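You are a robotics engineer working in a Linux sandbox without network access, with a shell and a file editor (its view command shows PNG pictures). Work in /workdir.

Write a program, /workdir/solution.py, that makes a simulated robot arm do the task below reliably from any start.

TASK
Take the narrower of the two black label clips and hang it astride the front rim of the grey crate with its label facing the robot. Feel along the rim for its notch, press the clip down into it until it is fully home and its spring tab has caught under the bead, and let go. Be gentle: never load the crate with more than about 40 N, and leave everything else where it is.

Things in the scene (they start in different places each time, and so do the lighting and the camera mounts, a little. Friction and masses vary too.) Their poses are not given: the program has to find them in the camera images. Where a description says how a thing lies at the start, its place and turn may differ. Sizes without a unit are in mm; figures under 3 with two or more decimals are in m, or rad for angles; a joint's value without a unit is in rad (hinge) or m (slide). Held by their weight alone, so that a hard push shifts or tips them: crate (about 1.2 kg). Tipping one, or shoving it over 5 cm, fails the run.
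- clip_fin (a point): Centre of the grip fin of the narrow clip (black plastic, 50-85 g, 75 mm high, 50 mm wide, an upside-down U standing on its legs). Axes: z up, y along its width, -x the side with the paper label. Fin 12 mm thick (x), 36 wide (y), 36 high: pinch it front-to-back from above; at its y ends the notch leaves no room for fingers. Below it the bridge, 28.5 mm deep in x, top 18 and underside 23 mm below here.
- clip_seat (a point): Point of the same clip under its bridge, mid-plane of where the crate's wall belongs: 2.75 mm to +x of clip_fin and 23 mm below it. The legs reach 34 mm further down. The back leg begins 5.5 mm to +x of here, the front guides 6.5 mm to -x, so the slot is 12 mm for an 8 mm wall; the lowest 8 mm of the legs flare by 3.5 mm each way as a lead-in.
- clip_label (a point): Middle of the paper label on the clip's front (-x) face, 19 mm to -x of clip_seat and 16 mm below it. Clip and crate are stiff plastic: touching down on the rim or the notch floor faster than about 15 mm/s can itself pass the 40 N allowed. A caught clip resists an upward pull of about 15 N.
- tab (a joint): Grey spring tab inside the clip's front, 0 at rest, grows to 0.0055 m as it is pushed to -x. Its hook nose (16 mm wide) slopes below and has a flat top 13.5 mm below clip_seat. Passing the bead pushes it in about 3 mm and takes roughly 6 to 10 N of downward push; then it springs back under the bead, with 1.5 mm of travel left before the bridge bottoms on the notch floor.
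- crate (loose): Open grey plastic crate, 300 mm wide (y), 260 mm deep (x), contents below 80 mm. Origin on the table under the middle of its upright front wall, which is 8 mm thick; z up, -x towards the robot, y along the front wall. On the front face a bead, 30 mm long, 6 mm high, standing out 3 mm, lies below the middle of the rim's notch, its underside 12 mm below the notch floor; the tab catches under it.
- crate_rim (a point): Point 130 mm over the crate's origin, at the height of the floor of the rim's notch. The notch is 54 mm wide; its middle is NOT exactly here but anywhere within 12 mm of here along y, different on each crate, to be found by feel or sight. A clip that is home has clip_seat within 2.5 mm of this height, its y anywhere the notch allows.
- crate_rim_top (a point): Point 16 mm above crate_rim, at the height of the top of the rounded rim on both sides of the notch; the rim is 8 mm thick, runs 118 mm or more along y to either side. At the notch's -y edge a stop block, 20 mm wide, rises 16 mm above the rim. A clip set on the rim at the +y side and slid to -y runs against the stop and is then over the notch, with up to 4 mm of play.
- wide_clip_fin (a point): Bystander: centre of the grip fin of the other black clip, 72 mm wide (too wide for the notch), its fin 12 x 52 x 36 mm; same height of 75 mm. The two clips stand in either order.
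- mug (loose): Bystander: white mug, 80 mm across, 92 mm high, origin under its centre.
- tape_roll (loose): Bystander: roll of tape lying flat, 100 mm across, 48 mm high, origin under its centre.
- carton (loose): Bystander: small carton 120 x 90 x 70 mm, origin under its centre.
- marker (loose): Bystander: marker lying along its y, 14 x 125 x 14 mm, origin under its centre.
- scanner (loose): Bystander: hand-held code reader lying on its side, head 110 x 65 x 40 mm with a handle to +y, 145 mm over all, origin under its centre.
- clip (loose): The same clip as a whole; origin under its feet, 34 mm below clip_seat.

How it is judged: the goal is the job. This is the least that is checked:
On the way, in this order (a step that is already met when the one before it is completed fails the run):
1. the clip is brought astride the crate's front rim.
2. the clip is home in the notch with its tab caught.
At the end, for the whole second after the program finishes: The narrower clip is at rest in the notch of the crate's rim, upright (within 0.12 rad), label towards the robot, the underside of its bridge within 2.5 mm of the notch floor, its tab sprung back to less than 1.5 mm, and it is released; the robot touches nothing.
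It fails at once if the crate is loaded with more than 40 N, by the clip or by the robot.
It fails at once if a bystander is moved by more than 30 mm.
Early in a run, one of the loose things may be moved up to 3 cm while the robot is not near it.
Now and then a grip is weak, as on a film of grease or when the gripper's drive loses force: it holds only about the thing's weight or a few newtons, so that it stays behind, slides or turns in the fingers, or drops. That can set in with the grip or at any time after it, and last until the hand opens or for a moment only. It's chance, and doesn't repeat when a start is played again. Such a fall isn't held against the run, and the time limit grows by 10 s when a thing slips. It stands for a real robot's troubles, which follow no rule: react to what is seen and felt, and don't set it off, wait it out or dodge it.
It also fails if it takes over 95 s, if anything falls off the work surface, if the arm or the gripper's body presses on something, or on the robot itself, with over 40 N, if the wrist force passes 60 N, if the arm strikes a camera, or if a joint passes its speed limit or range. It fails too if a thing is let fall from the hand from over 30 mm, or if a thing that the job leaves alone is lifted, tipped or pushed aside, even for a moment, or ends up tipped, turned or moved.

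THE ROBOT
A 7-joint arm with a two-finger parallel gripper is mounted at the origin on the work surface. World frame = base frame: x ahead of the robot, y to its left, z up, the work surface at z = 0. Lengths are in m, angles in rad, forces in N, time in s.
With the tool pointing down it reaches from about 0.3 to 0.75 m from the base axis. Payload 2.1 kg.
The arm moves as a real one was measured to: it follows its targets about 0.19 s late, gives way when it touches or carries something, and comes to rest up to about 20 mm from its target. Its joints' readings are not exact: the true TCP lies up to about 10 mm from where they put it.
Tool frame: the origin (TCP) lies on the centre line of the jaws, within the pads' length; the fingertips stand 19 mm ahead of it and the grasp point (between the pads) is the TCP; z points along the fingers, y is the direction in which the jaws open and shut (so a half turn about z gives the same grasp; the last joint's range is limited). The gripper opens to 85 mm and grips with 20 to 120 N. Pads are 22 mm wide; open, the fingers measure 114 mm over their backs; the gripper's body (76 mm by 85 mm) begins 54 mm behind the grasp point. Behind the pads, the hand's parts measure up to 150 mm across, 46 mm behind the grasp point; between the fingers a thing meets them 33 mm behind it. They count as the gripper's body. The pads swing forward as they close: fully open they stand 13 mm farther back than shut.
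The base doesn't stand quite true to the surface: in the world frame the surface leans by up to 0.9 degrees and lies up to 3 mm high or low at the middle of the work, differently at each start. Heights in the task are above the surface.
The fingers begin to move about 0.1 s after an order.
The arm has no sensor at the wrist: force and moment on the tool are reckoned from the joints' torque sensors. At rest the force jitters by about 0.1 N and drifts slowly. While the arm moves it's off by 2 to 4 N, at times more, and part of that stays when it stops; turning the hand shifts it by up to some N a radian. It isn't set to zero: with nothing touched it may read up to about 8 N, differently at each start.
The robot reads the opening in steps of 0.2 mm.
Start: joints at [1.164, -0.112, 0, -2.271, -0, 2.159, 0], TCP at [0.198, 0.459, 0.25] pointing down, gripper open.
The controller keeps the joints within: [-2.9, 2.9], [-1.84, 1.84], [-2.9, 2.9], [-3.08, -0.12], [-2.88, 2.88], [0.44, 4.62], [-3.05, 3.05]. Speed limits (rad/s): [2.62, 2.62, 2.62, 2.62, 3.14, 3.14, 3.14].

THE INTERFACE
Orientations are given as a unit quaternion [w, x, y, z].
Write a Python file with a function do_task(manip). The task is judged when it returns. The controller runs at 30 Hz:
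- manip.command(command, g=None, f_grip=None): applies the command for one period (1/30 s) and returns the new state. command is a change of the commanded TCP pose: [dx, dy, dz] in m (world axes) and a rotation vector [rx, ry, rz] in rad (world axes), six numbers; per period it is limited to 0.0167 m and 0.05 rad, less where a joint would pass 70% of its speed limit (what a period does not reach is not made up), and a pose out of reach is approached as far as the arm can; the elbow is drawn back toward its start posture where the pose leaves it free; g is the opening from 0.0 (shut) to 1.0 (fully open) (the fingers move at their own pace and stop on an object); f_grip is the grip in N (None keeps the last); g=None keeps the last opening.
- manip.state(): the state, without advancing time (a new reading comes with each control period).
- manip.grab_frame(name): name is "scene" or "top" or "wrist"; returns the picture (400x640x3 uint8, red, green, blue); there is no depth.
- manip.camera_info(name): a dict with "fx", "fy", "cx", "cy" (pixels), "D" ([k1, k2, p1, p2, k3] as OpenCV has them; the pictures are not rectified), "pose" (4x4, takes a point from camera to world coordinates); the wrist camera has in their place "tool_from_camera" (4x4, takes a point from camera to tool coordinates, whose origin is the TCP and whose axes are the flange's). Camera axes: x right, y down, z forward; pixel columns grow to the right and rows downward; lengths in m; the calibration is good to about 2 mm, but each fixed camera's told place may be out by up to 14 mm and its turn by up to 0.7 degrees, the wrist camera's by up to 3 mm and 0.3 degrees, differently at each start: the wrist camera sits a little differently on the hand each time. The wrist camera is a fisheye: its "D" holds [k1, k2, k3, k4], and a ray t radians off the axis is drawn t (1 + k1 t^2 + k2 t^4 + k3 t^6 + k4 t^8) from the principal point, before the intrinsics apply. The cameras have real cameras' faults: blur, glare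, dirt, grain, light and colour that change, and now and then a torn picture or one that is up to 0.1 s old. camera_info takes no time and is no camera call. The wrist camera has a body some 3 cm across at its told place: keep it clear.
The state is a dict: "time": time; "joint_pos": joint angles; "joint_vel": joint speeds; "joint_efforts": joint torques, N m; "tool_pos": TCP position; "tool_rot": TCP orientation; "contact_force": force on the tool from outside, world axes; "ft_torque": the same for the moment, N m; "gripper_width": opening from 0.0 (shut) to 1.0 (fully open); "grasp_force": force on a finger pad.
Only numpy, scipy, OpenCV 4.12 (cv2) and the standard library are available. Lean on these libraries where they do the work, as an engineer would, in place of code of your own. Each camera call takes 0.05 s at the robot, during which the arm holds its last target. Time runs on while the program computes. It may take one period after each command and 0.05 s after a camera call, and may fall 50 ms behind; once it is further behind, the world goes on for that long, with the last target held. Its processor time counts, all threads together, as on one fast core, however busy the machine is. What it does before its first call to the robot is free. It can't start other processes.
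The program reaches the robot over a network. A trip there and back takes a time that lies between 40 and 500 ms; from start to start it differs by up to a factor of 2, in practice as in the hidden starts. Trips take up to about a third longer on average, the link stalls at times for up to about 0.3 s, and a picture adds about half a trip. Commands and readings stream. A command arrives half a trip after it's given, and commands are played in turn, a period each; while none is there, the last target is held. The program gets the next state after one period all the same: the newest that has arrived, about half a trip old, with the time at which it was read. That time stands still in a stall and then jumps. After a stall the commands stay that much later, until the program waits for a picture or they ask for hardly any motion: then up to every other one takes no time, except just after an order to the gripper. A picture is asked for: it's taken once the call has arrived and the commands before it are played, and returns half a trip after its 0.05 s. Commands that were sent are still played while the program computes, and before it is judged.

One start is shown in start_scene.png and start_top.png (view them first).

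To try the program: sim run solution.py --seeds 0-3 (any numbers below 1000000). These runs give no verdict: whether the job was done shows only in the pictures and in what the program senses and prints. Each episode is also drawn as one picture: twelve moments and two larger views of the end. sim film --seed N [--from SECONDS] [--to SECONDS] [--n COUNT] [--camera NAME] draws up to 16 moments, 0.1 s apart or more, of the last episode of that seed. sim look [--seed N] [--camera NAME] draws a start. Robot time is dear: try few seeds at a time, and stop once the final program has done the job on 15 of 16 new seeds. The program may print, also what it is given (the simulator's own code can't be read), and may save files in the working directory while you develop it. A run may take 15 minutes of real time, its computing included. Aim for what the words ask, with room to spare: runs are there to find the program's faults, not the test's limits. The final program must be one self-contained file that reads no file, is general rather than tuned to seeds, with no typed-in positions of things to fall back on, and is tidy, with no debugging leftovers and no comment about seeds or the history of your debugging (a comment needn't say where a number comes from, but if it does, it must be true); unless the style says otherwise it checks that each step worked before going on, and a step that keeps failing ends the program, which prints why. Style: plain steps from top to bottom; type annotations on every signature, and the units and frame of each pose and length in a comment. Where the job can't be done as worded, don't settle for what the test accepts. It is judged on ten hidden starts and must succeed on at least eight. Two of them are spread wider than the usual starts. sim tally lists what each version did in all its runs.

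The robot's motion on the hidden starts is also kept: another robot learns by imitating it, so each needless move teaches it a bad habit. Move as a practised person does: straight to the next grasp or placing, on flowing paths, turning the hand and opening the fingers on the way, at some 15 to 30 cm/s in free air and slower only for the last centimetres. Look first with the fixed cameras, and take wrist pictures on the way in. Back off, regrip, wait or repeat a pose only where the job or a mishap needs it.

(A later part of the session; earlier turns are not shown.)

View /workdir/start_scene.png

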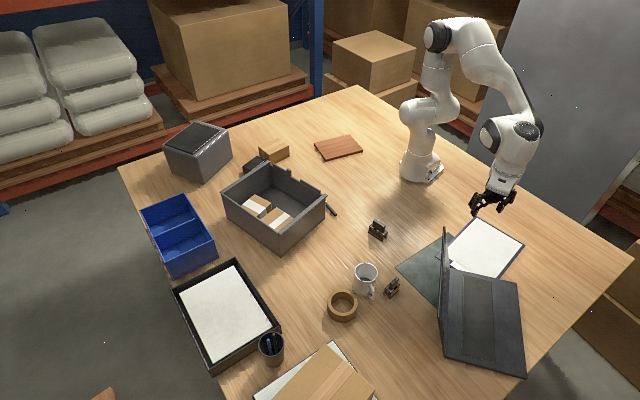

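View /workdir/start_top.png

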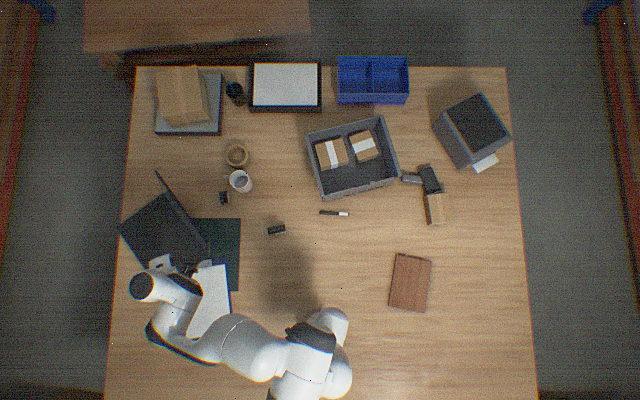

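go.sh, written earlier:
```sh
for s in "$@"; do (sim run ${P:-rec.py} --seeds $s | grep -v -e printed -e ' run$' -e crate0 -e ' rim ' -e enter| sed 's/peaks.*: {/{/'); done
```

```bash
cd /workdir && wc -l solution.py && sed -n 1,520p solution.py
```

```bash
cd /workdir && sed -n 520,1000p solution.py; cat go.sh rec.py drop.py rimslip.py ed.py
```

```text
1007 solution.py
"""Hang the narrow label clip in the notch of the crate's front rim.

Things are found by matching edge models to the pictures: roughly from the start pose, closely
with the wrist camera on the way in. The notch is found by feel. do_task, at the end, lists the steps.

Units are m, rad, N and s unless a name or a comment says mm or pixels. A pose is a 4x4 matrix,
in the world frame unless its comment says otherwise. The other frames:
  clip:  origin at clip_seat, z up along the fin, label towards -x
  crate: origin on the table under the middle of the front wall, z up, -x towards the robot
  rim:   the crate's axes, origin over the middle of the notch at the height of the rim's top
  tool:  origin at the TCP, z along the fingers, jaws along y, wrist camera towards -x
"""
from __future__ import annotations

from collections import deque
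from contextlib import suppress
from itertools import product
from typing import Any, Sequence

import cv2
import numpy as np
from numpy.lib.stride_tricks import sliding_window_view
from numpy.linalg import inv, norm
from numpy.typing import ArrayLike
from scipy.interpolate import BPoly
from scipy.ndimage import maximum_filter
from scipy.spatial.transform import Rotation

cv2.setNumThreads(1)
Array = np.ndarray
MM = 0.001
X, Y, Z = np.eye(3)
def LOG(*a): pass  #DEV
def TRACE(*a): pass  #DEV


class Mishap(Exception):
    """A step did not work."""


# ---------------------------------------------------------------- poses

def pose(xyz: ArrayLike = (0, 0, 0), yaw: float = 0.0, pitch: float = 0.0, roll: float = 0.0) -> Array:
    """Pose from a position (m) and z-y-x angles (rad), all in the parent frame."""
    out = np.eye(4)
    out[:3, :3] = Rotation.from_euler("ZYX", [yaw, pitch, roll]).as_matrix()
    out[:3, 3] = xyz
    return out


def nudged(frame: Array, change: ArrayLike) -> Array:
    """The frame shifted (m) and, given six numbers, turned about its origin (rad), in parent axes."""
    change = np.asarray(change, float)
    out = frame.copy()
    out[:3, 3] += change[:3]
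    if len(change) == 6:
        out[:3, :3] = cv2.Rodrigues(change[3:])[0] @ frame[:3, :3]
    return out


def difference(goal: Array, start: Array) -> Array:
    """The change (m, rad, parent axes) that nudges start onto goal."""
    turn = Rotation.from_matrix(goal[:3, :3] @ start[:3, :3].T)
    return np.r_[goal[:3, 3] - start[:3, 3], turn.as_rotvec()]


def apply(frame: Array, points: ArrayLike) -> Array:
    """Points (m) taken from the frame into its parent."""
    return np.asarray(points) @ frame[:3, :3].T + frame[:3, 3]


def yaw_of(frame: Array) -> float:
    """Direction (rad) of the frame's x axis about its parent's z."""
    return float(np.arctan2(frame[1, 0], frame[0, 0]))


def level(frame: Array) -> Array:
    """The frame with its z axis along its parent's."""
    return pose(frame[:3, 3], yaw_of(frame))


def unit(vectors: Array) -> Array:
    return vectors / (norm(vectors, axis=-1, keepdims=True) + 1e-12)


# ---------------------------------------------------------------- edge models

# How a picture changes across an edge. A clip is darker than the wood, or less green than the desk mat.
BRIGHTER, WARMER, BRIGHTER_OR_GREENER = range(3)
MIXES_USED = np.array([[1, 0, 0], [0, 1, 0], [1, 0, 1]], bool)  # of brightness, warmth and greenness, by each


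class Shape:
    """Points along a thing's edges (m, the thing's own frame)."""

    def __init__(self, lines: Sequence[tuple], spacing_mm: float) -> None:
        """A line is: start (mm), end (mm), channel, side on which that is higher, two face normals."""
        rows = []
        for start, end, *rest in lines:
            run = np.subtract(end, start)
            count = round(norm(run) / spacing_mm)
            rows += [(point * MM, unit(run), *rest) for point in np.linspace(start, end, 2 * count + 1)[1::2]]
        self.points, self.tangents, self.channels, self.rising, *self.faces = map(np.array, zip(*rows))

    def seen_from(self, eye: Array) -> Array:
        """Which points show as edges from the eye (m, own frame): those that face it both ways."""
        return (np.sum(self.faces * unit(eye - self.points), 2) > 0.03).all(0)


class ClipShape(Shape):
    """The outline of a black clip and of its white label (m, clip frame)."""

    def __init__(self, width_mm: float, fin_mm: float, grazing: float = 0.3) -> None:
        """A face seen at a sine of less than grazing mirrors the table and does not count as black."""
        self.grazing = grazing
        w, f = width_mm / 2, fin_mm / 2
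        # Boxes as (x0, x1, y0, y1, z0, z1): mm, clip frame.
        fin, bridge = (-8.75, 3.25, -f, f, 5, 41), (-19, 9.5, -w, w, 0, 5)
        front, back = (-19, -6.5, -w, w, -31, 0), (5.5, 9.5, -w, w, -34, 0)
        label = (-19.2, -19.2, 3 - w, w - 3, -28, -4)
        boxes = np.reshape([fin, bridge, front, back, label], (-1, 3, 2))
        lines, axes = [], np.eye(3)
        kinds = 4 * [(BRIGHTER_OR_GREENER, 1)] + [(BRIGHTER, -1)]
        for (box, (channel, sign)), along, i, j in product(zip(boxes, kinds), range(3), (0, 1), (0, 1)):
            a, b = (along + 1) % 3, (along + 2) % 3
            ends = np.outer(box[along], axes[along]) + box[a, i] * axes[a] + box[b, j] * axes[b]
            faces = (2 * i - 1) * axes[a], (2 * j - 1) * axes[b]
            lines.append((*ends, channel, sign * sum(faces), *faces))
        super().__init__(lines, 4)
        self.core = MM * np.array([[(-2.75, y, z) for y in np.linspace(4 - f, f - 4, 8)] for z in (5, 20, 35)])
        self.on_label = self.points[:, 0] < -19.1 * MM
        lifted = self.points + 0.1 * MM * sum(self.faces)
        self.to_planes = np.ascontiguousarray(MM * boxes[:-1].T[..., None] - lifted.T[:, None], np.float32)

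    def seen_from(self, eye: Array) -> Array:
        """Which points show as edges from the eye (m, clip frame). Black on black shows none."""
        grazing = self.grazing
        rays = unit(eye - self.points) + 1e-9
        steps = np.ascontiguousarray(rays.T[:, None], np.float32)
        low, high = self.to_planes / steps
        leaves = np.maximum(low, high)
        leave = leaves.min(0)
        hit = np.minimum(low, high).max(0) < leave
        hidden = (hit & (leave > 0)).any(0)
        on_black = (hit & ((leaves == leave) & (abs(steps) > grazing)).any(0)).any(0)
        first, second = (np.einsum("ij,ij->i", face, rays) > grazing for face in self.faces)
        return ~hidden & np.where(self.on_label, rays[:, 0] < -grazing, (first != second) & ~on_black)


def crate_shape() -> Shape:
    """The crate's edges against the table and against its shaded inside (mm, crate frame)."""
    lines = [((-4, -150, 0), (-4, 150, 0), WARMER, -X - Z, -X, -X),  # foot of the front wall
             ((4, -15, 130), (4, 15, 130), BRIGHTER, -X, Z, Z)]  # notch floor
    for s in (-1, 1):
        lines += [((-4, s * 150, 0), (-4, s * 150, 120), WARMER, s * Y, -X, -s * Y),  # front wall's end
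                  ((4.2, s * 60, 142), (4.2, s * 118, 142), BRIGHTER, -X, Z, Z),  # rim
                  ((0, s * 166, 146), (250, s * 166, 146), WARMER, s * Y, Z, -s * Y),  # side ledge, outside
                  ((10, s * 150, 146), (250, s * 150, 146), BRIGHTER, s * Y, Z, Z),  # side ledge, inside
                  ((0, s * 153, 146), (0, s * 163, 146), WARMER, -X, Z, Z)]  # side ledge, front end
    return Shape(lines, 5)


def notch_shape() -> Shape:
    """The skyline of stop block, notch and rim (mm, rim frame).

    The wall's top is brighter than the crate's inside, and its front is warm with the table's light.
    """
    flats = ((-70, -50, -4), (-46, -28, 16), (-22, 24, -16), (28, 50, -4))  # y0, y1, z
    steps = ((-47, 0, 16, Y), (-27, -14, 16, -Y), (27, -14, -4, Y))  # y, z0, z1, solid side
    lines = []
    for x, channel, rising in ((4, BRIGHTER, -X), (-4, WARMER, -Z)):
        lines += [((x, y0, z), (x, y1, z), channel, rising, Z, Z) for y0, y1, z in flats]
        lines += [((x, y, z0), (x, y, z1), channel, solid, Z, Z) for y, z0, z1, solid in steps]
    return Shape(lines, 2)


NARROW, WIDE, CRATE, NOTCH = ClipShape(50, 36), ClipShape(72, 52), crate_shape(), notch_shape()
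IN_HAND = ClipShape(50, 36, grazing=0.12)  # lifted off the table, the ends of its legs show too


# ---------------------------------------------------------------- matching models to pictures

# The part of the wrist picture that the hand covers (pixels).
HAND_PIXELS = np.int32([(165, 400), (165, 285), (235, 240), (285, 238), (290, 224), (305, 224), (305, 270),
                        (347, 270), (347, 224), (362, 224), (368, 238), (410, 240), (480, 285), (480, 400)])


def sample(image: Array, pixels: Array) -> Array:
    return cv2.remap(image, pixels.astype(np.float32), None, cv2.INTER_LINEAR)


def merit(across: Array, whole: Array) -> Array:
    """0 to 1; near 1 where a gradient (in units of the grain) is strong and points the expected way."""
    return np.square(np.square(across / (whole + 1e-6))) * (whole**2 / (whole**2 + 4))


def best_of(scores: Array) -> tuple[int, ...]:
    return np.unravel_index(scores.argmax(), scores.shape)


def table_grid(middle: ArrayLike, cells: tuple[int, int], pitch: float) -> Array:
    """Grid of points on the table about a middle (m, world frame)."""
    xs, ys = (middle[k] + pitch * (np.arange(cells[k]) - (cells[k] - 1) / 2) for k in (0, 1))
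    return np.stack(np.broadcast_arrays(xs[:, None], ys, 0.0), -1)


class View:
    """One picture, its gradients, and the poses of its camera and of the tool (m, world frame)."""

    def __init__(self, image: Array, info: dict[str, Any], tool: Array) -> None:
        self.info, self.tool = info, tool
        self.wrist = "tool_from_camera" in info
        self.camera = tool @ info["tool_from_camera"] if self.wrist else np.asarray(info["pose"])
        self.image = image.astype(np.float32)
        middle = np.s_[60:220:2, 180:460:2]
        warmth = self.image[middle] @ [1, 0, -1]
        self.wood = self.image[middle][warmth >= np.percentile(warmth, 60)].mean(0)  # the table's colour
        balance = self.wood[0] / self.wood[1] / 1.19  # makes green equal red on grey things
        mixes = np.float32([[0.25, 0.6, 0.15], [1.0, -0.3, -0.4], [-1, balance, 0]])
        smooth = cv2.GaussianBlur(cv2.transform(self.image, mixes), (0, 0), 0.8)
        self.green = smooth[..., 2] = cv2.GaussianBlur(smooth[..., 2], (0, 0), 1.5 if self.wrist else 0.8)
        self.gx, self.gy = (cv2.Sobel(smooth, -1, dx, 1 - dx, scale=1 / 8) for dx in (1, 0))
        self.grain = np.median(np.hypot(self.gx[middle], self.gy[middle]), (0, 1)) + np.float32(0.1)
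        for gradient in (self.gx, self.gy):
            gradient[..., 2] *= self.green > 0
            if self.wrist:
                cv2.fillPoly(gradient, [HAND_PIXELS], 0)

    def project(self, points: Array) -> Array:
        """Pixels (column, row) of world points (m)."""
        local = (points - self.camera[:3, 3]) @ self.camera[:3, :3]
        info, radius = self.info, np.hypot(local[..., :1], local[..., 1:2]) + 1e-9
        if self.wrist:
            t, terms = np.arctan2(radius, local[..., 2:]), [*info["D"][::-1], 1]
        else:
            t, terms = radius / local[..., 2:], [info["D"][4], info["D"][1], info["D"][0], 1]
        plane = local[..., :2] * (t * np.polyval(terms, t * t) / radius)
        return plane * [info["fx"], info["fy"]] + [info["cx"], info["cy"]]

    def edges(self, shape: Shape, frame: Array) -> tuple[Array, Array, Array, Array]:
        """World points (m), pixels, pixel normals and channels of the shape's edges at a world pose."""
        seen = shape.seen_from((self.camera[:3, 3] - frame[:3, 3]) @ frame[:3, :3])
        local = shape.points[seen]
        points = apply(frame, [local, local + MM * shape.tangents[seen], local + MM * shape.rising[seen]])
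        pixels, ahead, rising = self.project(points)
        normals = unit((ahead - pixels)[:, ::-1] * [1, -1])
        normals *= np.sign(np.sum(normals * (rising - pixels), 1, keepdims=True))
        return points[0], pixels, normals, shape.channels[seen]

    def contrast(self, pixels: Array, normals: Array, channels: Array) -> tuple[Array, Array]:
        """Gradient along each normal, and its merit as an edge, at one row of pixels per normal."""
        gx, gy = (sample(gradient, pixels) / self.grain for gradient in (self.gx, self.gy))
        across = np.maximum(gx * normals[:, :1, None] + gy * normals[:, 1:, None], 0) * MIXES_USED[channels, None]
        return across.max(2), merit(across, np.hypot(gx, gy)).max(2)

    def merit_planes(self, channels: Array) -> Array:
        """Edge merit at every pixel, for each of the channels and of 16 directions of the normal."""
        angles = np.arange(16, dtype=np.float32)[:, None, None] * np.float32(np.pi / 8)
        planes = np.zeros((len(channels), 16, *self.green.shape), np.float32)
        for mix in np.flatnonzero(MIXES_USED[channels].any(0)):
            gx, gy = (gradient[..., mix] / self.grain[mix] for gradient in (self.gx, self.gy))
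            merits = merit(np.maximum(np.cos(angles) * gx + np.sin(angles) * gy, 0), np.hypot(gx, gy))
            for k in np.flatnonzero(MIXES_USED[channels, mix]):
                np.maximum(planes[k], merits, out=planes[k])
        return planes

    def blackness(self, points: Array) -> Array:
        """0 to 1: how far a grid of world points (m) looks dark without looking green."""
        pixels = self.project(points)
        red, green = sample(self.image, pixels)[..., 0], sample(self.green, pixels)
        return np.clip((0.8 - red / self.wood[0]) / 0.35, 0, 1) * np.clip(2 - green / (red + 10) / 0.07, 0, 1)


def search(view: View, guesses: Sequence[tuple[Shape, Array]], places: Array, tile: int) -> Array:
    """Match of each guess (shape, pose over the world origin) shifted to each of a grid of places (m).

    Within a tile of the grid the outline is taken to move in the picture without changing.
    """
    shape, frame = guesses[0]
    used = np.unique(shape.channels)
    planes = view.merit_planes(used)
    lift = Z * apply(frame, shape.points)[:, 2].mean()
    scores = np.zeros((len(guesses), *places.shape[:2]), np.float32)
    for i, j in product(range(0, places.shape[0], tile), range(0, places.shape[1], tile)):
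        patch = places[i:i + tile, j:j + tile]
        middle = patch.mean((0, 1))
        shifts = np.rint(view.project(patch + lift) - view.project(middle + lift)).astype(int)
        corner = shifts.min((0, 1))
        shifts -= corner
        windows = sliding_window_view(planes, shifts.max((0, 1))[::-1] + 1, axis=(2, 3))
        for n, (shape, frame) in enumerate(guesses):
            _, pixels, normals, channels = view.edges(shape, nudged(frame, middle))
            channels = np.searchsorted(used, channels)
            u, v = np.rint(pixels + corner).astype(int).T
            way = np.rint(np.arctan2(normals[:, 1], normals[:, 0]) * 8 / np.pi).astype(int)
            inside = (u >= 0) & (v >= 0) & (v < windows.shape[2]) & (u < windows.shape[3])
            # A lone straight edge would match one side of the outline, so the weaker side counts more.
            side = normals @ np.linalg.eigh(normals.T @ normals)[1][:, 1] > 0
            one, other = (windows[channels[k], way[k], v[k], u[k]].sum(0) for k in (inside & side, inside & ~side))
            total = one + other - 0.4 * abs(one - other)
            scores[n, i:i + tile, j:j + tile] = total[shifts[..., 1], shifts[..., 0]] / (len(u) + 5)
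    return scores


def refine(view: View, shape: Shape, guess: Array, spread: ArrayLike,
           reaches: Sequence[float] = (5, 4, 3, 2, 2, 2)) -> tuple[Array, float]:
    """Pull a world pose onto the picture's edges; returns it with its match (0 to 1).

    spread: how far the guess may be out (m, rad, its own axes). reaches: pixels searched per round.
    """
    frame, change = guess, np.zeros(6)
    basis = np.kron(np.eye(2), guess[:3, :3]) * spread
    for reach in reaches:
        points, pixels, normals, channels = view.edges(shape, frame)
        offsets = np.linspace(-reach, reach, 25)
        across, merits = view.contrast(pixels[:, None] + offsets[:, None] * normals[:, None], normals, channels)
        merits *= across >= maximum_filter(across, (1, 3))
        merits[:, [0, -1]] = 0
        best = np.argmax(merits * across**0.25 * np.exp(-0.5 * (offsets / reach) ** 2), 1)
        near = across**2 * np.exp(-0.5 * (offsets - offsets[best, None]) ** 2) + 1e-9
        misses, trust = near @ offsets / near.sum(1), merits[np.arange(len(best)), best]
        moves = basis[:3].T[:, None] + np.cross(basis[3:].T[:, None], points - frame[:3, 3])
        slopes = np.sum((view.project(points + 0.01 * moves) - pixels) * normals, 2).T / 0.01
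        step = np.zeros(6)
        for _ in range(4):
            weighted = slopes.T * trust / (1 + ((misses - slopes @ step) / (0.35 * reach)) ** 2)
            step = np.linalg.solve(weighted @ slopes + np.eye(6), weighted @ misses - change)
        change += step
        frame = nudged(guess, basis @ change)
    _, pixels, normals, channels = view.edges(shape, frame)
    merits = view.contrast(pixels[:, None], normals, channels)[1][:, 0]
    match = merits.sum() / (len(merits) + 5)
    if isinstance(shape, ClipShape):  # a clip is closed all round and black inside, unlike a corner of the mat
        match -= 0.6 * norm((merits - merits.mean()) @ normals) / len(merits)
        match *= 0.5 + 0.5 * view.blackness(apply(frame, shape.core)).mean()
    return frame, float(match)


def refine_best(view: View, shape: Shape, guesses: Sequence[Array], spread: ArrayLike,
                reaches: Sequence[float] = (5, 4, 3, 2, 2, 2), handicaps: ArrayLike = 0.0) -> tuple[Array, float]:
    """The best of several refined world poses, with its match. Handicaps count against unlikely guesses."""
    fits = [refine(view, shape, guess, spread, reaches) for guess in guesses]
    return fits[np.argmax(np.subtract([match for _, match in fits], handicaps))]


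# ---------------------------------------------------------------- the arm

DT = 1 / 30  # control period
STROKE = 0.085  # full opening of the jaws
GRIP_FORCE = 60.0


def progress(count: int) -> Array:
    """count shares of a path, up to 1, that speed up and slow down smoothly."""
    ramp = min(12, count // 2)
    speeds = np.convolve(np.ones(count - ramp + 1), np.hanning(ramp + 2)[1:-1])
    return np.cumsum(speeds) / speeds.sum()


def wrist_turn(tool: Array) -> float:
    """Yaw (rad) of a world tool pose relative to the arm's plane: about minus the last joint."""
    turn = np.arctan2(tool[0, 1], -tool[1, 1]) - np.arctan2(tool[1, 3], tool[0, 3])
    return (turn + np.pi) % (2 * np.pi) - np.pi


def heading(tool: Array) -> float:
    """World yaw (rad) of a tool pose, counted so that turns never cross the last joint's stop."""
    return np.arctan2(tool[1, 3], tool[0, 3]) + wrist_turn(tool)


class Arm:
    """Follows tool goals (m, world frame), trimming away what friction leaves of the error."""

    def __init__(self, manip: Any) -> None:
        self.manip = manip
        self.trail: deque[tuple[float, Array]] = deque(maxlen=3)  # recent (time, tool pose)
        self.forces: deque[Array] = deque(maxlen=10)  # recent forces on the tool, world axes
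        self.read(manip.state())
        self.goal = self.sent = self.expected = self.tool
        self.in_transit = deque([self.goal], maxlen=5)  # goals that do not show in the readings yet
        self.trim = np.zeros(6)  # m, rad, world axes
        self.order: float | None = None  # jaw opening (m) to send with the next command
        self.holding = False

    def read(self, state: dict[str, Any]) -> None:
        self.state = state
        self.tool = pose(state["tool_pos"])
        self.tool[:3, :3] = Rotation.from_quat(np.roll(state["tool_rot"], -1)).as_matrix()
        self.width = STROKE * state["gripper_width"]
        if not self.trail or state["time"] > self.trail[-1][0]:
            self.trail.append((state["time"], self.tool))
            self.forces.append(np.asarray(state["contact_force"]))
        since, before = self.trail[0]
        self.velocity = difference(self.tool, before) / max(state["time"] - since, DT)

    def step(self, goal: Array, trimming: bool = True) -> None:
        """Command a goal for one period. Trimming is for free air only."""
        self.goal = goal
        self.in_transit.append(goal)
        lag = difference(self.in_transit[0], self.expected)
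        self.expected = nudged(self.expected, 0.25 * lag)
        if trimming:
            error = difference(self.expected, self.tool)
            way = lag + 0.2 * self.velocity  # error along the way is only a matter of timing
            for part, small in ((np.s_[:3], 0.002), (np.s_[3:], 0.01)):
                error[part] -= way[part] * (way[part] @ error[part]) / (way[part] @ way[part] + small**2)
            gain = 2.2 * DT / (1 + (norm(way[:3]) / 0.02) ** 2)
            limit = np.repeat([0.025, 0.06], 3)
            self.trim = np.clip(self.trim + gain * error, -limit, limit)
        change = difference(nudged(goal, self.trim), self.sent)
        change /= max(1, norm(change[:3]) / 0.016, norm(change[3:]) / 0.049)
        self.sent = nudged(self.sent, change)
        jaws = () if self.order is None else (self.order / STROKE, GRIP_FORCE)
        self.order = None
        self.read(self.manip.command(change, *jaws))
        TRACE(self)  #DEV
        if self.holding and self.width < 0.007:
            self.holding = False
            raise Mishap("the clip slipped out of the fingers")

    def move(self, goal: Array, via: Sequence[Array] = (), speed: float = 0.28,
             turn_from: float = 0.0, trimming: bool = True) -> None:
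        """Flow to a goal on a curve drawn towards the via points (m, world frame).

        The hand turns on the way, once the share turn_from of the time has passed.
        """
        start = self.goal
        curve = BPoly(np.array([start[:3, 3], *via, goal[:3, 3]])[:, None], [0, 1])
        knots = np.linspace(0, 1, 100)
        lengths = np.r_[0, np.cumsum(norm(np.diff(curve(knots), axis=0), axis=1) + 1e-9)]
        turn = heading(goal) - heading(start)
        tilt = difference(pose(yaw=-turn) @ goal, start)[3:]
        turning = max(np.hypot(turn, norm(tilt)), 0.9 * abs(wrist_turn(goal) - wrist_turn(start)))
        seconds = max(lengths[-1] / speed + 0.4, (turning / 1.35 + 0.4) / (1 - turn_from))
        count = round(seconds / DT)
        straight = round(turn_from * count)
        for along, turned in zip(progress(count), np.r_[np.zeros(straight), progress(count - straight)]):
            target = pose(yaw=turned * turn) @ nudged(start, np.r_[0, 0, 0, turned * tilt])
            target[:3, 3] = curve(np.interp(along * lengths[-1], lengths, knots))
            self.step(target, trimming)
            if trimming and norm(self.forces[-1] - np.median(self.forces, 0)) > 15:
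                raise Mishap("the hand ran into something")

    def settle(self, speed: float = 0.012) -> None:
        """Let the arm catch up with its goal until it moves slower than speed (m/s)."""
        for _ in range(30):
            self.step(self.goal)
            if norm(self.velocity * np.repeat([1, 0.15], 3)) < speed:
                return

    def look(self, camera: str = "wrist", frames: int = 1) -> View:
        """A picture, or the mean of several to thin the grain."""
        image = np.mean([self.manip.grab_frame(camera) for _ in range(frames)], 0, np.float32)
        self.read(self.manip.state())
        return View(image, self.manip.camera_info(camera), self.tool)

    def jaws(self, width: float) -> None:
        """Order an opening (m) and wait until the fingers have got there or have stopped."""
        self.holding, self.order = False, width
        widths = {}  # by the time of the reading
        for _ in range(45):
            widths[self.state["time"]] = self.width
            seen = list(widths.values())
            if abs(self.width - width) < 0.003 or (np.ptp(seen) > 0.003 and np.ptp(seen[-4:]) < 0.0003):
                return
            self.step(self.goal, trimming=False)


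# ---------------------------------------------------------------- finding the crate and the clip

RIM_HEIGHT = 0.146  # of the rim's top, above the table
SEAT_HEIGHT = 0.034  # of a standing clip, above the table
STANDING = [pose(SEAT_HEIGHT * Z, yaw) for yaw in np.arange(24) * np.pi / 12]  # over the world origin
HALF_TURN = pose((-0.0095, 0, 0), np.pi)  # clip frame: back to front about the middle of the bridge
CLIP_SPREAD = (0.02, 0.02, 0.008, 0.01, 0.01, 0.2)  # m, rad, clip axes
LOOKS = ((1, 0.3), (3, 0.23))  # pictures averaged and match needed, at a first and a second look
CRATE_SPREAD = (0.03, 0.03, 0.008, 0.008, 0.008, 0.05)  # m, rad, crate axes


def find_crate(top: View) -> Array:
    """Rough world pose of the crate, searched for over the table within reach."""
    places = table_grid((0.55, -0.05), (120, 180), 0.004)
    guesses = [(CRATE, pose(yaw=yaw)) for yaw in np.radians(np.arange(-45, 46, 3))]
    n, i, j = best_of(search(top, guesses, places, 60))
    crate, match = refine(top, CRATE, nudged(guesses[n][1], places[i, j]), CRATE_SPREAD)
    LOG("crate0", top, CRATE, crate, match)  #DEV
    if match < 0.4:
        raise Mishap("the top camera does not show the crate")
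    return pose(crate[:3, 3] * [1, 1, 0], yaw_of(crate))


def clip_scores(view: View, places: Array, tile: int) -> Array:
    """Match of a standing clip, indexed by (narrow or wide, yaw, place, place)."""
    edges = search(view, list(product((NARROW, WIDE), STANDING)), places, tile)
    black = np.mean([view.blackness(places + height * Z) for height in (0.04, 0.05, 0.06)], 0)
    return (edges + 0.15 * black).reshape(2, -1, *black.shape)


def find_clips(views: Sequence[View], rim: Array) -> list[Array]:
    """Rough world poses at which the narrow clip may stand, the likeliest first."""
    places = table_grid((0.5, 0.2), (120, 160), 0.004)
    # The filter gives each fixed camera 24 mm of slack for its calibration.
    scores = sum(maximum_filter(clip_scores(view, places, 24 if view.wrist else 60),
                                3 if view.wrist else 13, axes=(2, 3)) for view in views)
    x, y, _ = np.moveaxis(apply(inv(rim), places), -1, 0)
    scores *= (x < -0.03) | (abs(y) > 0.19)  # not in the crate
    either = scores.max((0, 1))
    peaks = either * (either == maximum_filter(either, 17))
    clips, matches = [], []
    for _ in range(5):
        distance = norm(places - places[best_of(peaks)], axis=2)
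        peaks[distance < 0.055] = 0
        near = distance < 0.02
        n, k = best_of(scores[0][:, near])
        clips.append(nudged(STANDING[n], places[near][k]))
        matches.append(scores[..., near].max((1, 2)))
    # A place is as likely as the best pair it makes with the wide clip at another place.
    narrow, wide = np.transpose(matches)
    pairs = (narrow[:, None] + wide) * (1 - np.eye(len(wide)))
    for k in np.argsort(-pairs.max(1))[:2]: LOG("cand", views[-1], NARROW, clips[k], pairs.max(1)[k], *matches[k])  #DEV
```

```text
    for k in np.argsort(-pairs.max(1))[:2]: LOG("cand", views[-1], NARROW, clips[k], pairs.max(1)[k], *matches[k])  #DEV
    return [clips[k] for k in np.argsort(-pairs.max(1))]


def label_brightness(view: View, clip: Array) -> float:
    """How many times brighter than the fin's front the label looks, for a clip at a world pose."""
    patches = [[(x, y, z + dz) for y in range(-12, 13, 3) for dz in (-4, 0, 4)]  # mm, clip frame
               for x, z in ((-19, -16), (-8.75, 20))]
    label, fin = sample(view.image, view.project(apply(clip, MM * np.array(patches))))[..., 2].mean(1) + 5
    return label / fin


def identify_clip(view: View, guess: Array, least_match: float) -> Array | None:
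    """World pose of the narrow clip in a slanting wrist view, if that is what stands near the guess."""
    places = table_grid(guess[:2, 3], (60, 60), 0.002)
    on_table = (0.02, 0.02, 0.0008, 0.005, 0.005, 0.2)  # further off, the wide clip would look narrow
    # The clip may have been shifted since the guess, but not far, and hardly turned.
    turns = np.array([yaw_of(standing) - yaw_of(guess) for standing in STANDING])
    doubt = 30 * norm((places - guess[:3, 3])[..., :2], axis=2) ** 2 + 0.04 * np.sin(turns)[:, None, None] ** 2
    fits = []
    for shape, scores in zip((NARROW, WIDE), clip_scores(view, places, 30) - doubt):
        likely = [(n, *best_of(scores[n])) for n in np.argsort(-scores.max((1, 2)))[:6]]
        starts = [nudged(STANDING[n], places[i, j]) for n, i, j in likely]
        fits.append(refine_best(view, shape, starts, on_table, handicaps=[doubt[k] for k in likely]))
    (clip, match), (wide, wide_match) = fits
    LOG("spot", view, NARROW, clip, match, "wide", wide_match)  #DEV
    if match < least_match or (wide_match > 1.15 * match and norm(wide[:2, 3] - clip[:2, 3]) < 0.03):
        return None
    clip = clip if clip[:3, 0] @ guess[:3, 0] > 0 else clip @ HALF_TURN
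    towards_front = -unit(apply(inv(clip), view.camera[:3, 3]))[0]
    if abs(towards_front) < 0.25:
        return level(clip)  # edge-on from here, so face-on from the start pose: the guess knows the side
    facing, _ = refine(view, NARROW, clip if towards_front > 0 else clip @ HALF_TURN, CLIP_SPREAD)
    brightness = label_brightness(view, facing)
    LOG("label", None, None, facing, towards_front, brightness)  #DEV
    as_guessed = brightness > 1.4 if towards_front > 0 else brightness < 1.7
    return level(clip if as_guessed else clip @ HALF_TURN)


def measure_clip(arm: Arm, guess: Array) -> Array:
    """Close world pose of the upright clip, seen from just above it."""
    places = table_grid(guess[:2, 3], (72, 72), 0.001)
    turns = [pose(guess[2, 3] * Z, yaw_of(guess) + turn) for turn in (-0.12, 0, 0.12)]
    for frames, least_match in LOOKS:
        view = arm.look(frames=frames)
        n, i, j = best_of(search(view, list(product([NARROW], turns)), places, 24))
        clip, match = refine_best(view, NARROW, (guess, nudged(turns[n], places[i, j])), CLIP_SPREAD)
        if match < 0.5:  # a faint outline tells little about its distance
            start = nudged(clip, (guess[2, 3] - clip[2, 3]) * Z)
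            clip, _ = refine(view, NARROW, start, (0.02, 0.02, 0.002, 0.005, 0.005, 0.2))
        LOG("hover", view, NARROW, clip, match)  #DEV
        if match > least_match:
            return level(clip)
    raise Mishap("the clip does not show under the hand")


def measure_rim(arm: Arm, guess: Array) -> tuple[Array, View]:
    """Close world pose of the rim frame, seen from in front of it, and the picture it came from."""
    starts = [guess @ pose((x, y, -RIM_HEIGHT)) for x, y in product((0, -0.025, 0.025), repeat=2)]
    for _ in range(3):
        view = arm.look()
        rough, _ = refine_best(view, CRATE, starts, CRATE_SPREAD, (14, 9, 5, 3))
        crate, match = refine(view, CRATE, level(rough), CRATE_SPREAD)
        LOG("crate", view, CRATE, crate, match)  #DEV
        if match > 0.3:
            notches = [crate @ pose((0, y, RIM_HEIGHT)) for y in np.linspace(-0.012, 0.012, 9)]
            rim, match = refine_best(view, NOTCH, notches, (0.001, 0.002, 0.001, 0, 0, 0), (2, 1.5))
            LOG("notch", view, NOTCH, rim, match, (inv(crate) @ rim)[1, 3] * 1e3)  #DEV
            return level(rim), view
    raise Mishap("the wrist camera does not show the crate")


def measure_hold(view: View, held: Array) -> Array:
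    """The clip's pose in the tool frame as the wrist camera sees it; it may have slid down."""
    shifts = list(product([0], (0, -0.008, 0.008), (0, -0.008, -0.016)))  # clip frame
    clip, match = refine_best(view, IN_HAND, [view.tool @ held @ pose(shift) for shift in shifts],
                              (0.004, 0.0015, 0.0015, 0.005, 0.002, 0.005),
                              handicaps=np.not_equal(shifts, 0) @ [0, 0.04, 0.03])
    # The end of the front guide looks like the legs' ends; back to front, the open slot is there instead.
    near_end = -25 * np.sign(held[0, 1])
    patches = [[(x + dx, near_end, z) for dx in (-0.5, 0.5) for z in range(-26, -11, 3)]  # mm, clip frame
               for x in (-17, 7.5, -10, 0.5)]
    colours = sample(view.image, view.project(apply(clip, MM * np.array(patches)))).mean(1)
    guide, slot = norm(colours[2:] - colours[:2].mean(0), axis=1) + 10
    LOG("held", view, IN_HAND, clip, match, *(difference(inv(view.tool) @ clip, held)[:3] * 1e3), "feet", guide / slot)  #DEV
    if match < 0.15:
        return held
    held = nudged(held, difference(inv(view.tool) @ clip, held)[:3])
    return held @ HALF_TURN if guide > 1.25 * slot else held


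# ---------------------------------------------------------------- picking the clip up

OPEN = 0.04  # jaw opening around the fin
PINCH = np.array([-0.00275, 0, 0.033])  # TCP in the clip frame: fingertips 9 mm above the bridge
GRASPS = [pose(PINCH, yaw, roll=np.pi) for yaw in (np.pi / 2, -np.pi / 2)]  # tool in the clip frame
CLEAR_Y = 0.28  # world frame: the arm keeps its bulk within this, as tall desk things stand further out


def outlying(clip: Array) -> float:
    """0 for a clip (world pose) in the clear middle of the table, rising to 1 beyond it."""
    return float(np.clip((clip[1, 3] - CLEAR_Y) / 0.09, 0, 1))


def leaning_in(tool: Array, clip: Array) -> Array:
    """The tool's world pose, leant towards the middle of the table if the clip is outlying."""
    return nudged(tool, (0, 0, 0, 0.2 * outlying(clip) ** 2, 0, 0))


def backed_off(tool: Array, distance: float) -> Array:
    """The tool's world pose drawn back (m) along its fingers."""
    return tool @ pose(-distance * Z)


def easiest_grasp(arm: Arm, clip: Array, rim: Array) -> Array:
    """The grasp (tool in the clip frame) that turns the hand least and keeps the camera clear."""
    def effort(grasp: Array) -> float:
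        pick = clip @ grasp
        turning = abs(heading(pick) - heading(arm.goal)) + abs(heading(rim @ grasp) - heading(pick))
        camera_out = outlying(clip) ** 2 * max(0.0, -pick[1, 0])
        return turning + 20 * camera_out if abs(wrist_turn(pick)) < 2.6 else np.inf

    return min(GRASPS, key=effort)


def hover_over(arm: Arm, clip: Array, rim: Array) -> Array:
    """Bring the open fingers just above the fin of a clip at a rough world pose; returns a close one."""
    arm.order = OPEN
    arm.move(backed_off(leaning_in(clip @ easiest_grasp(arm, clip, rim), clip), 0.05))
    arm.settle()
    return measure_clip(arm, clip)


def approach_clip(arm: Arm, candidates: Sequence[Array], rim: Array) -> Array:
    """Come in towards a face of the clip, check its width and label, and end above it; returns its world pose."""
    for guess in candidates:
        here, inward = arm.goal[:3, 3], -outlying(guess) * Y
        gate = np.array([here[0], min(here[1], CLEAR_Y - 0.02), here[2]])
        face = guess[:3, 0] * np.sign(guess[:3, 0] @ (unit((gate - guess[:3, 3]) * [1, 1, 0]) + 3 * inward))
        side = unit(face + 1.6 * inward)
        # The hand stands beside the clip with its jaws in line with it, so the fingers do not hide it.
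        along = np.cross(Z, side)
        along *= np.sign(along @ (guess @ easiest_grasp(arm, guess, rim))[:3, 0])
        place = guess[:3, 3] + 0.12 * side + 0.11 * Z
        if place[1] > max(CLEAR_Y + 0.02, guess[1, 3]):
            place -= 0.24 * side
        place[1] = min(place[1], CLEAR_Y + 0.04)
        arm.order = OPEN
        arm.move(leaning_in(pose(place, np.arctan2(along[1], along[0]), roll=np.pi), guess), [gate + 0.03 * X])
        arm.settle(0.05)
        for frames, least_match in LOOKS:
            clip = identify_clip(arm.look(frames=frames), guess, least_match)
            if clip is not None:
                with suppress(Mishap):
                    return hover_over(arm, clip, rim)
                break
    raise Mishap("the narrow clip was not found")


def pinch_fin(arm: Arm, clip: Array) -> Array:
    """From just above the clip (world pose), grip its fin; returns the clip's pose in the tool frame."""
    grasp = max(GRASPS, key=lambda grasp: (clip @ grasp)[:3, 0] @ arm.tool[:3, 0])
    target = leaning_in(clip @ grasp, clip)
    arm.move(target, [backed_off(target, 0.045)[:3, 3]] * 2, speed=0.1)
    arm.settle(0.02)
    arm.jaws(0.0)
    LOG("grip", None, None, inv(clip) @ arm.tool, arm.width * 1e3, arm.state["grasp_force"])  #DEV
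    if not 0.008 < arm.width < 0.015:
        raise Mishap(f"the fingers closed to {arm.width / MM:.0f} mm, not on the 12 mm fin")
    arm.holding = True
    # The pads centre and square the fin; in their plane it stays as it was.
    stood = inv(arm.tool) @ clip
    return pose(apply(stood, PINCH) * [1, 0, 1], pitch=difference(stood, inv(grasp))[4]) @ inv(grasp)


# ---------------------------------------------------------------- hanging the clip

LANDING_Y = 0.009  # rim frame: the bridge comes down on the notch's +y shoulder


class RimContact:
    """The held clip at the rim. Positions (m), velocities (m/s) and forces are in the rim frame."""

    def __init__(self, arm: Arm, rim: Array) -> None:
        self.arm = arm
        self.rim = rim  # world pose of the rim frame, as last measured
        self.held = np.eye(4)  # the clip's pose in the tool frame, once gripped
        self.unloaded = np.zeros(3)  # force reading without load, world axes

    def tare(self) -> None:
        self.unloaded = np.mean(self.arm.forces, 0)

    def at_rim(self) -> bool:
        """Whether the hand is where the clip's legs are, or would be, on either side of the wall."""
        x, y, z = self.seat()
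        return abs(x) < 0.015 and abs(y) < 0.08 and -0.04 < z < 0.022

    def seat(self) -> Array:
        return (inv(self.rim) @ self.arm.tool @ self.held)[:3, 3]

    def lead(self) -> Array:
        """How far the goal is ahead of the clip: the arm pushes like a soft spring of this stretch."""
        return (self.arm.goal - self.arm.tool)[:3, 3] @ self.rim[:3, :3]

    def force(self) -> Array:
        return (np.mean(list(self.arm.forces)[-3:], 0) - self.unloaded) @ self.rim[:3, :3]

    def sinking(self) -> float:
        return -self.arm.velocity[2]

    def creep(self, down: float, along: float | None = None, trimming: bool = False) -> None:
        """Move for one period, yielding to side loads and slackening when the clip gives way."""
        force, lead = self.force(), self.lead()
        velocity = np.clip(0.004 * (force - np.clip(force, -2, 2)), -0.015, 0.015)
        shift = DT * np.array([velocity[0], velocity[1] if along is None else along, -down])
        if not trimming and self.sinking() > 0.009 and lead[2] < -0.009:
            shift[2] = -lead[2] - 0.003
        self.arm.step(nudged(self.arm.goal, self.rim[:3, :3] @ shift), trimming)

    def ease(self, up: float) -> None:
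        """Take off the side loads and leave a lead of up (m)."""
        self.arm.move(nudged(self.arm.goal, self.rim[:3, :3] @ (up * Z - self.lead())), trimming=False)


def carry_to_rim(contact: RimContact) -> None:
    """Lift the clip over the bystanders to just before the rim, and measure both there."""
    arm = contact.arm
    for _ in range(3):
        # Rim frame: the wrist camera comes near the middle of the front wall, whichever way it points.
        before_rim = pose((-0.065, 0.033 * np.sign(contact.held[0, 1]), 0.072))
        target = contact.rim @ before_rim @ inv(contact.held)
        rise = target[2, 3] - arm.goal[2, 3]
        arm.move(target, [backed_off(arm.goal, share * rise)[:3, 3] for share in (0.85, 1.05)], turn_from=0.15)
        arm.settle()
        contact.rim, view = measure_rim(arm, contact.rim)
        expected, contact.held = contact.held, measure_hold(view, contact.held)
        if contact.held[:3, 0] @ expected[:3, 0] > 0:
            return
    raise Mishap("the pictures disagree about the label's side")


def straddle_rim(contact: RimContact) -> bool:
    """Line the slot up over the wall and lower the clip; tells whether its legs went either side."""
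    arm = contact.arm
    arm.move(contact.rim @ pose((0, LANDING_Y, SEAT_HEIGHT + 0.026)) @ inv(contact.held), speed=0.18)
    for _ in range(75):  # the last of the error is trimmed away on the way down
        x, y, z = contact.seat()
        lined_up = abs(x) < 0.0025 and abs(y - LANDING_Y) < 0.004
        close = z < SEAT_HEIGHT + 0.012 or contact.lead()[2] < -0.016
        if lined_up and close:
            break
        arm.step(arm.goal if close else nudged(arm.goal, -0.024 * DT * Z))
    contact.tare()
    LOG("rim", None, None, contact.rim, contact.held, contact.unloaded)  #DEV
    for _ in range(90):
        contact.creep(0.02, trimming=True)
        blocked = contact.force()[2] > 4 and contact.sinking() < 0.005 and contact.lead()[2] < -0.01
        if blocked or contact.seat()[2] < 0.014:
            break
    LOG("enter", None, None, pose(contact.seat()), *contact.force())  #DEV
    return contact.seat()[2] < 0.022


def touch_down(contact: RimContact) -> None:
    """Lower the clip slowly until it rests on the crate."""
    for _ in range(150):
        contact.creep(0.012)
        if contact.force()[2] > 2.5 and contact.sinking() < 0.003 and contact.lead()[2] < -0.005:
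            LOG("land", None, None, pose(contact.seat()), *contact.force(), *contact.lead() * 1e3)  #DEV
            return
    raise Mishap("the clip did not touch the rim")


def set_on_rim(contact: RimContact) -> None:
    """Bring the held clip astride the rim, with its bridge resting beside the notch."""
    for _ in range(3):
        carry_to_rim(contact)
        if straddle_rim(contact):
            touch_down(contact)
            if contact.seat()[2] > 0.011:  # on the stop block: step off it
                contact.ease(0.005)
                contact.arm.move(nudged(contact.arm.goal, 0.025 * contact.rim[:3, 1]), speed=0.04, trimming=False)
                touch_down(contact)
            return
        contact.ease(0.005)
    raise Mishap("the clip does not go down over the rim")


def slide_to_notch(contact: RimContact, end: float) -> None:
    """Slide towards -y until the clip sinks, meets the stop block or reaches end (m, rim frame)."""
    start = contact.seat()[2]
    for _ in range(150):
        force, lead, seat = contact.force(), contact.lead(), contact.seat()
        if seat[2] < start - 0.002 or seat[1] < end or (force[1] > 4.5 and lead[1] < -0.014):
            break
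        contact.creep(0.01 * np.clip(1 - force[2] / 5.5, -1, 1), along=-0.025 if lead[1] > -0.006 else -0.01)
    LOG("slide", None, None, pose(contact.seat()), *contact.force(), *contact.lead() * 1e3)  #DEV
    contact.ease(-0.007)  # pinned against the stop, it would drag the crate instead of sinking


def press_down(contact: RimContact) -> None:
    """Push until the clip bears firmly, going slowly while the tab may be passing the bead."""
    start, firm = contact.seat()[2], 0
    for _ in range(240):
        snapped = contact.seat()[2] < start - 0.008 and contact.sinking() < 0.002
        contact.creep(0.028 if snapped else 0.015)
        firm = firm + 1 if contact.force()[2] > (11 if snapped else 14) and contact.sinking() < 0.002 else 0
        if firm > 2 or contact.lead()[2] < -0.045:
            break
    LOG("press", None, None, pose(contact.seat()), *contact.force(), *contact.lead() * 1e3)  #DEV


def holds_a_tug(contact: RimContact) -> bool:
    """Tug lightly, too little to lift the crate: a caught clip rises only by the tab's play."""
    home = contact.seat()[2]
    contact.ease(0.009)
    for _ in range(60):
        contact.creep(-0.015)
        if contact.seat()[2] > home + 0.004:
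            break
        if contact.force()[2] < -2.5 and contact.lead()[2] > 0.012:
            LOG("tug", None, None, pose(contact.seat()), *contact.force(), *contact.lead() * 1e3)  #DEV
            return True
    LOG("tugfail", None, None, pose(contact.seat()), *contact.force(), *contact.lead() * 1e3)  #DEV
    return False


def seat_in_notch(contact: RimContact) -> None:
    """Feel along the rim for the notch and press the clip home, feeling further while it does not sink."""
    start = contact.seat()[2]
    for end in (-0.004, -0.012, -0.02):  # rim frame
        slide_to_notch(contact, end)
        press_down(contact)
        sank = contact.seat()[2] < max(start - 0.004, -0.011)
        if holds_a_tug(contact):
            return
        touch_down(contact)
        if sank:
            raise Mishap("the tab or the grip did not hold a light tug")
    raise Mishap("no notch was felt along the rim")


def let_go(arm: Arm) -> None:
    """Take the load off, open the jaws and draw the fingers clear of the fin."""
    arm.holding = False
    arm.move(nudged(arm.goal, (arm.tool - arm.goal)[:3, 3]), trimming=False)
    arm.jaws(OPEN)
    arm.move(backed_off(arm.goal, 0.055), speed=0.15, trimming=False)


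# ---------------------------------------------------------------- getting a lost clip back

# Over the world origin: on its back, on its label, and on either end.
LYING = [pose(0.011 * Z, pitch=np.pi / 2), pose(0.019 * Z, pitch=-np.pi / 2),
         pose(0.025 * Z, roll=np.pi / 2), pose(0.025 * Z, roll=-np.pi / 2)]
BODY, BRIDGE = (-0.00475, 0, -0.01), (-0.00475, 0, 0.002)  # clip frame: where a lying clip is gripped


def find_fallen_clip(arm: Arm, near: Array) -> Array:
    """World pose of the clip, standing or lying, on the table around a point (m, world frame)."""
    rests = STANDING + [pose(yaw=yaw_of(turn)) @ rest for rest, turn in product(LYING, STANDING)]
    places = table_grid(near, (128, 128), 0.003)
    hand_x = level(arm.goal)[:3, 0]
    for shift in (0.06 * hand_x, 0.14 * hand_x - 0.06 * X):  # the hand hides what lies to its +x
        x, y, _ = near + shift
        arm.move(pose((x, min(y, CLEAR_Y), 0.26), heading(arm.goal), roll=np.pi), [arm.goal[:3, 3] + 0.03 * Z])
        arm.settle()
        view = arm.look()
        scores = search(view, [*product([NARROW], rests), *product([WIDE], STANDING)], places, 32)
        scores += 0.15 * view.blackness(places + 0.025 * Z)
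        narrow, wide = scores[:len(rests)], maximum_filter(scores[len(rests):].max(0), 21)
        narrow *= narrow > wide
        likely = np.argsort(-narrow.max((1, 2)))[:12]
        starts = [nudged(rests[n], places[best_of(narrow[n])]) for n in likely]
        clip, match = refine_best(view, NARROW, starts, (0.001, 0.001, 0.001, 0.05, 0.05, 0.05), (3, 2, 2, 1.5))
        LOG("fallen", view, NARROW, clip, match)  #DEV
        if match > 0.4:
            return clip
    raise Mishap("the fallen clip was not found")


def free_place(top: View) -> Array:
    """The point of bare wood (m, world frame) in front of the robot that has room around it."""
    places = table_grid((0.4, 0), (81, 161), 0.005)
    red, _, blue = np.moveaxis(cv2.blur(sample(top.image, top.project(places)), (3, 3)), -1, 0)
    bare = red - blue > 0.5 * red * (1 - top.wood[2] / top.wood[0])
    room = cv2.distanceTransform(np.uint8(bare & (red > 0.35 * top.wood[0])), cv2.DIST_L2, 5)
    return places[best_of(np.minimum(0.005 * room, 0.12) - 0.3 * norm((places - 0.4 * X) * [2, 1, 1], axis=2))]


def stand_clip_up(arm: Arm, clip: Array, place: Array) -> Array:
    """Stand a lying clip (world pose) up at a free place (m, world frame); returns its new world pose."""
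    def grip() -> None:
        arm.settle(0.006)
        arm.jaws(0.0)
        if arm.width < 0.02:
            raise Mishap("the lying clip was missed")
        arm.holding = True

    def set_down(tool: Array) -> None:
        """From just above a world pose, go a little below it, so that the table surely bears the clip."""
        arm.settle()
        arm.move(nudged(tool, -0.01 * Z), speed=0.04, trimming=False)
        arm.jaws(STROKE)

    # Take it from above and lay it down with its fin across the arm, where the hand has room to tilt.
    height = Z * (0.038 if abs(clip[2, 1]) > 0.7 else 0.025)  # of the TCP above the table
    body, fin_yaw = apply(clip, BODY) * [1, 1, 0] + height, np.arctan2(clip[1, 2], clip[0, 2])
    pick = min((pose(body, fin_yaw + turn, roll=np.pi) for turn in (0, np.pi)), key=lambda p: abs(wrist_turn(p)))
    arm.order = STROKE
    arm.move(nudged(pick, 0.04 * Z), [body + 0.22 * Z] * 2)
    arm.move(pick, speed=0.06)
    grip()
    laid = pose(place + height, np.copysign(np.pi / 2, heading(pick)), roll=np.pi)
    clip = laid @ inv(arm.tool) @ clip
    arm.move(nudged(laid, 0.015 * Z), [body + 0.24 * Z, place + 0.18 * Z])
    set_down(laid)

    # Grip again tilted towards the fin, and tilt the other way until the fin points up.
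    quarter_turn = np.r_[0, 0, 0, unit(np.cross(clip[:3, 2], Z)) * np.pi / 2]
    laid[:2, 3] = apply(clip, BRIDGE)[:2]
    arm.move(nudged(laid, -quarter_turn / 2))
    grip()
    held = inv(arm.tool) @ clip
    standing = nudged(clip, quarter_turn)
    standing[2, 3] = SEAT_HEIGHT
    arm.move(nudged(standing, 0.02 * Z) @ inv(held), [arm.goal[:3, 3] + 0.08 * Z], turn_from=0.15)
    set_down(standing @ inv(held))
    arm.move(nudged(backed_off(arm.goal, 0.05), 0.07 * Z), [backed_off(arm.goal, 0.05)[:3, 3]])
    return standing


def recover_clip(contact: RimContact, clip: Array, top: View) -> Array:
    """After a mishap, let go and find the clip again. Its last and new poses are upright, world frame."""
    arm, rim = contact.arm, contact.rim
    here = arm.tool[:3, 3]
    x, y, z = apply(inv(rim), here)
    if abs(x) < 0.02 and abs(y) < 0.1 and z < 0.1:
        clip = rim @ pose((0, y, -0.008))
    let_go(arm)
    if norm(here[:2] - clip[:2, 3]) < 0.06:
        with suppress(Mishap):
            return hover_over(arm, clip, rim)
    clip = find_fallen_clip(arm, here)
    if clip[2, 2] < 0.8:
        clip = stand_clip_up(arm, clip, free_place(top))
    return hover_over(arm, level(clip), rim)


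# ---------------------------------------------------------------- the job

def do_task(manip: Any) -> None:
    arm = Arm(manip)
    try:
        # 1. Look from the start pose, then come in and make sure of the clip (world pose).
        top, scene, wrist = (arm.look(camera) for camera in ("top", "scene", "wrist"))
        contact = RimContact(arm, find_crate(top) @ pose(RIM_HEIGHT * Z))
        clip = approach_clip(arm, find_clips((top, scene, wrist), contact.rim)[:3], contact.rim)
    except Mishap as why:
        print(f"Giving up: {why}.")
        return

    for attempt in range(5):
        try:
            if attempt:
                clip = recover_clip(contact, clip, top)

            # 2. Pinch its fin.
            contact.held = pinch_fin(arm, clip)

            # 3. Set it astride the rim, unless a mishap has left it there.
            if contact.at_rim():
                contact.tare()
            else:
                set_on_rim(contact)

            # 4. Feel for the notch, press the clip home and check that the tab has caught.
            seat_in_notch(contact)

            # 5. Let go.
            let_go(arm)
for s in "$@"; do (sim run ${P:-rec.py} --seeds $s | grep -v -e printed -e ' run$' -e crate0 -e ' rim ' -e enter -e drawn -e cand -e "crate  "| sed 's/peaks.*: {/{/'); done
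import numpy as np, pickle, traceback, types, sys
from scipy.spatial.transform import Rotation as R
S=types.ModuleType('sol');sys.modules['sol']=S;exec(compile(open('/workdir/solution.py').read(),'solution.py','exec'),S.__dict__)
def do_task(manip):
    ev=[];tr=[];pics=[]
    info={n:manip.camera_info(n) for n in('top','scene','wrist')}
    key='%05d'%(int(info['top']['pose'][0,3]*1e7)%100000);print('key',key)
    look=S.Arm.look
    def lk(self,name='wrist',frames=1):
        v=look(self,name,frames);v.idx=len(pics);pics.append((name,v.image.astype('u1'),v.tool,self.state['time']));return v
    S.Arm.look=lk
    def LOG(name,view,shape,T,*a):
        t=manip.state()['time'];ev.append((name,t,view and view.idx,{id(S.NARROW):'NARROW',id(S.CRATE):'CRATE',id(S.WIDE):'WIDE',id(S.NOTCH):'NOTCH',id(S.IN_HAND):'IN_HAND'}.get(id(shape)),T,a))
        print('%5.2f %-6s'%(t,name),' '.join('%.1f'%x for x in T[:3,3]*1e3),'|',' '.join('%.1f'%x for x in R.from_matrix(T[:3,:3]).as_euler('ZYX',True)),'|',*['%.2f'%x if not isinstance(x,str) else x for x in a if np.ndim(x)==0])
    S.LOG=LOG;S.TRACE=lambda a:tr.append((a.state,a.goal,a.sent,a.trim))
    try:S.do_task(manip)
    except Exception:print(traceback.format_exc()[-600:])
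    finally:pickle.dump(dict(ev=ev,tr=tr,pics=pics,info=info),open('/workdir/data/r_%s.pkl'%key,'wb'))
import numpy as np, pickle, traceback, types, sys
from scipy.spatial.transform import Rotation as R
S=types.ModuleType('sol');sys.modules['sol']=S;exec(compile(open('/workdir/solution.py').read(),'solution.py','exec'),S.__dict__)
def do_task(manip):
    ev=[];tr=[];pics=[]
    info={n:manip.camera_info(n) for n in('top','scene','wrist')}
    key='%05d'%(int(info['top']['pose'][0,3]*1e7)%100000);print('key',key)
    look=S.Arm.look
    def lk(self,name='wrist',frames=1):
        v=look(self,name,frames);v.idx=len(pics);pics.append((name,v.image.astype('u1'),v.tool,self.state['time']));return v
    S.Arm.look=lk
    def LOG(name,view,shape,T,*a):
        t=manip.state()['time'];ev.append((name,t,view and view.idx,{id(S.NARROW):'NARROW',id(S.CRATE):'CRATE',id(S.WIDE):'WIDE',id(S.NOTCH):'NOTCH',id(S.IN_HAND):'IN_HAND'}.get(id(shape)),T,a))
        print('%5.2f %-6s'%(t,name),' '.join('%.1f'%x for x in T[:3,3]*1e3),'|',' '.join('%.1f'%x for x in R.from_matrix(T[:3,:3]).as_euler('ZYX',True)),'|',*['%.2f'%x if not isinstance(x,str) else x for x in a if np.ndim(x)==0])
    S.LOG=LOG;S.TRACE=lambda a:tr.append((a.state,a.goal,a.sent,a.trim))
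    class M:
        left=None;held=0
        def __getattr__(self,n):return getattr(manip,n)
        def command(self,c,*j):
            s=manip.state();self.held+=s['grasp_force']>30
            if self.left is None and self.held>6 and s['tool_pos'][2]>.2:self.left=10;j=(.3,60)
            elif self.left:
                self.left-=1
                if not self.left:j=(0,60)
            return manip.command(c,*j)
    try:S.do_task(M())
    except Exception:print(traceback.format_exc()[-600:])
    finally:pickle.dump(dict(ev=ev,tr=tr,pics=pics,info=info),open('/workdir/data/r_%s.pkl'%key,'wb'))
import numpy as np, pickle, traceback, types, sys
from scipy.spatial.transform import Rotation as R
S=types.ModuleType('sol');sys.modules['sol']=S;exec(compile(open('/workdir/solution.py').read(),'solution.py','exec'),S.__dict__)
def do_task(manip):
    ev=[];tr=[];pics=[]
    info={n:manip.camera_info(n) for n in('top','scene','wrist')}
    key='%05d'%(int(info['top']['pose'][0,3]*1e7)%100000);print('key',key)
    look=S.Arm.look
    def lk(self,name='wrist',frames=1):
        v=look(self,name,frames);v.idx=len(pics);pics.append((name,v.image.astype('u1'),v.tool,self.state['time']));return v
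    S.Arm.look=lk
    def LOG(name,view,shape,T,*a):
        t=manip.state()['time'];ev.append((name,t,view and view.idx,{id(S.NARROW):'NARROW',id(S.CRATE):'CRATE',id(S.WIDE):'WIDE',id(S.NOTCH):'NOTCH',id(S.IN_HAND):'IN_HAND'}.get(id(shape)),T,a))
        print('%5.2f %-6s'%(t,name),' '.join('%.1f'%x for x in T[:3,3]*1e3),'|',' '.join('%.1f'%x for x in R.from_matrix(T[:3,:3]).as_euler('ZYX',True)),'|',*['%.2f'%x if not isinstance(x,str) else x for x in a if np.ndim(x)==0])
    S.LOG=LOG;S.TRACE=lambda a:tr.append((a.state,a.goal,a.sent,a.trim))
    class M:
        left=None;held=0
        def __getattr__(self,n):return getattr(manip,n)
        def command(self,c,*j):
            s=manip.state();self.held+=s['grasp_force']>30
            if self.left is None and self.held>6 and any(e[0]=='enter' for e in ev):self.left=9;j=(.3,60)
            elif self.left:
                self.left-=1
                if not self.left:j=(0,60)
            return manip.command(c,*j)
    try:S.do_task(M())
    except Exception:print(traceback.format_exc()[-600:])
    finally:pickle.dump(dict(ev=ev,tr=tr,pics=pics,info=info),open('/workdir/data/r_%s.pkl'%key,'wb'))
s=open('/workdir/solution.py').read()
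def rep(a,b,n=1):
    global s
    assert s.count(a)==n,(s.count(a),a)
    s=s.replace(a,b);open('/workdir/solution.py','w').write(s)
def between(a,b,new):
    i=s.index(a);j=s.index(b,i) if b else len(s);rep(s[i:j],new)
```

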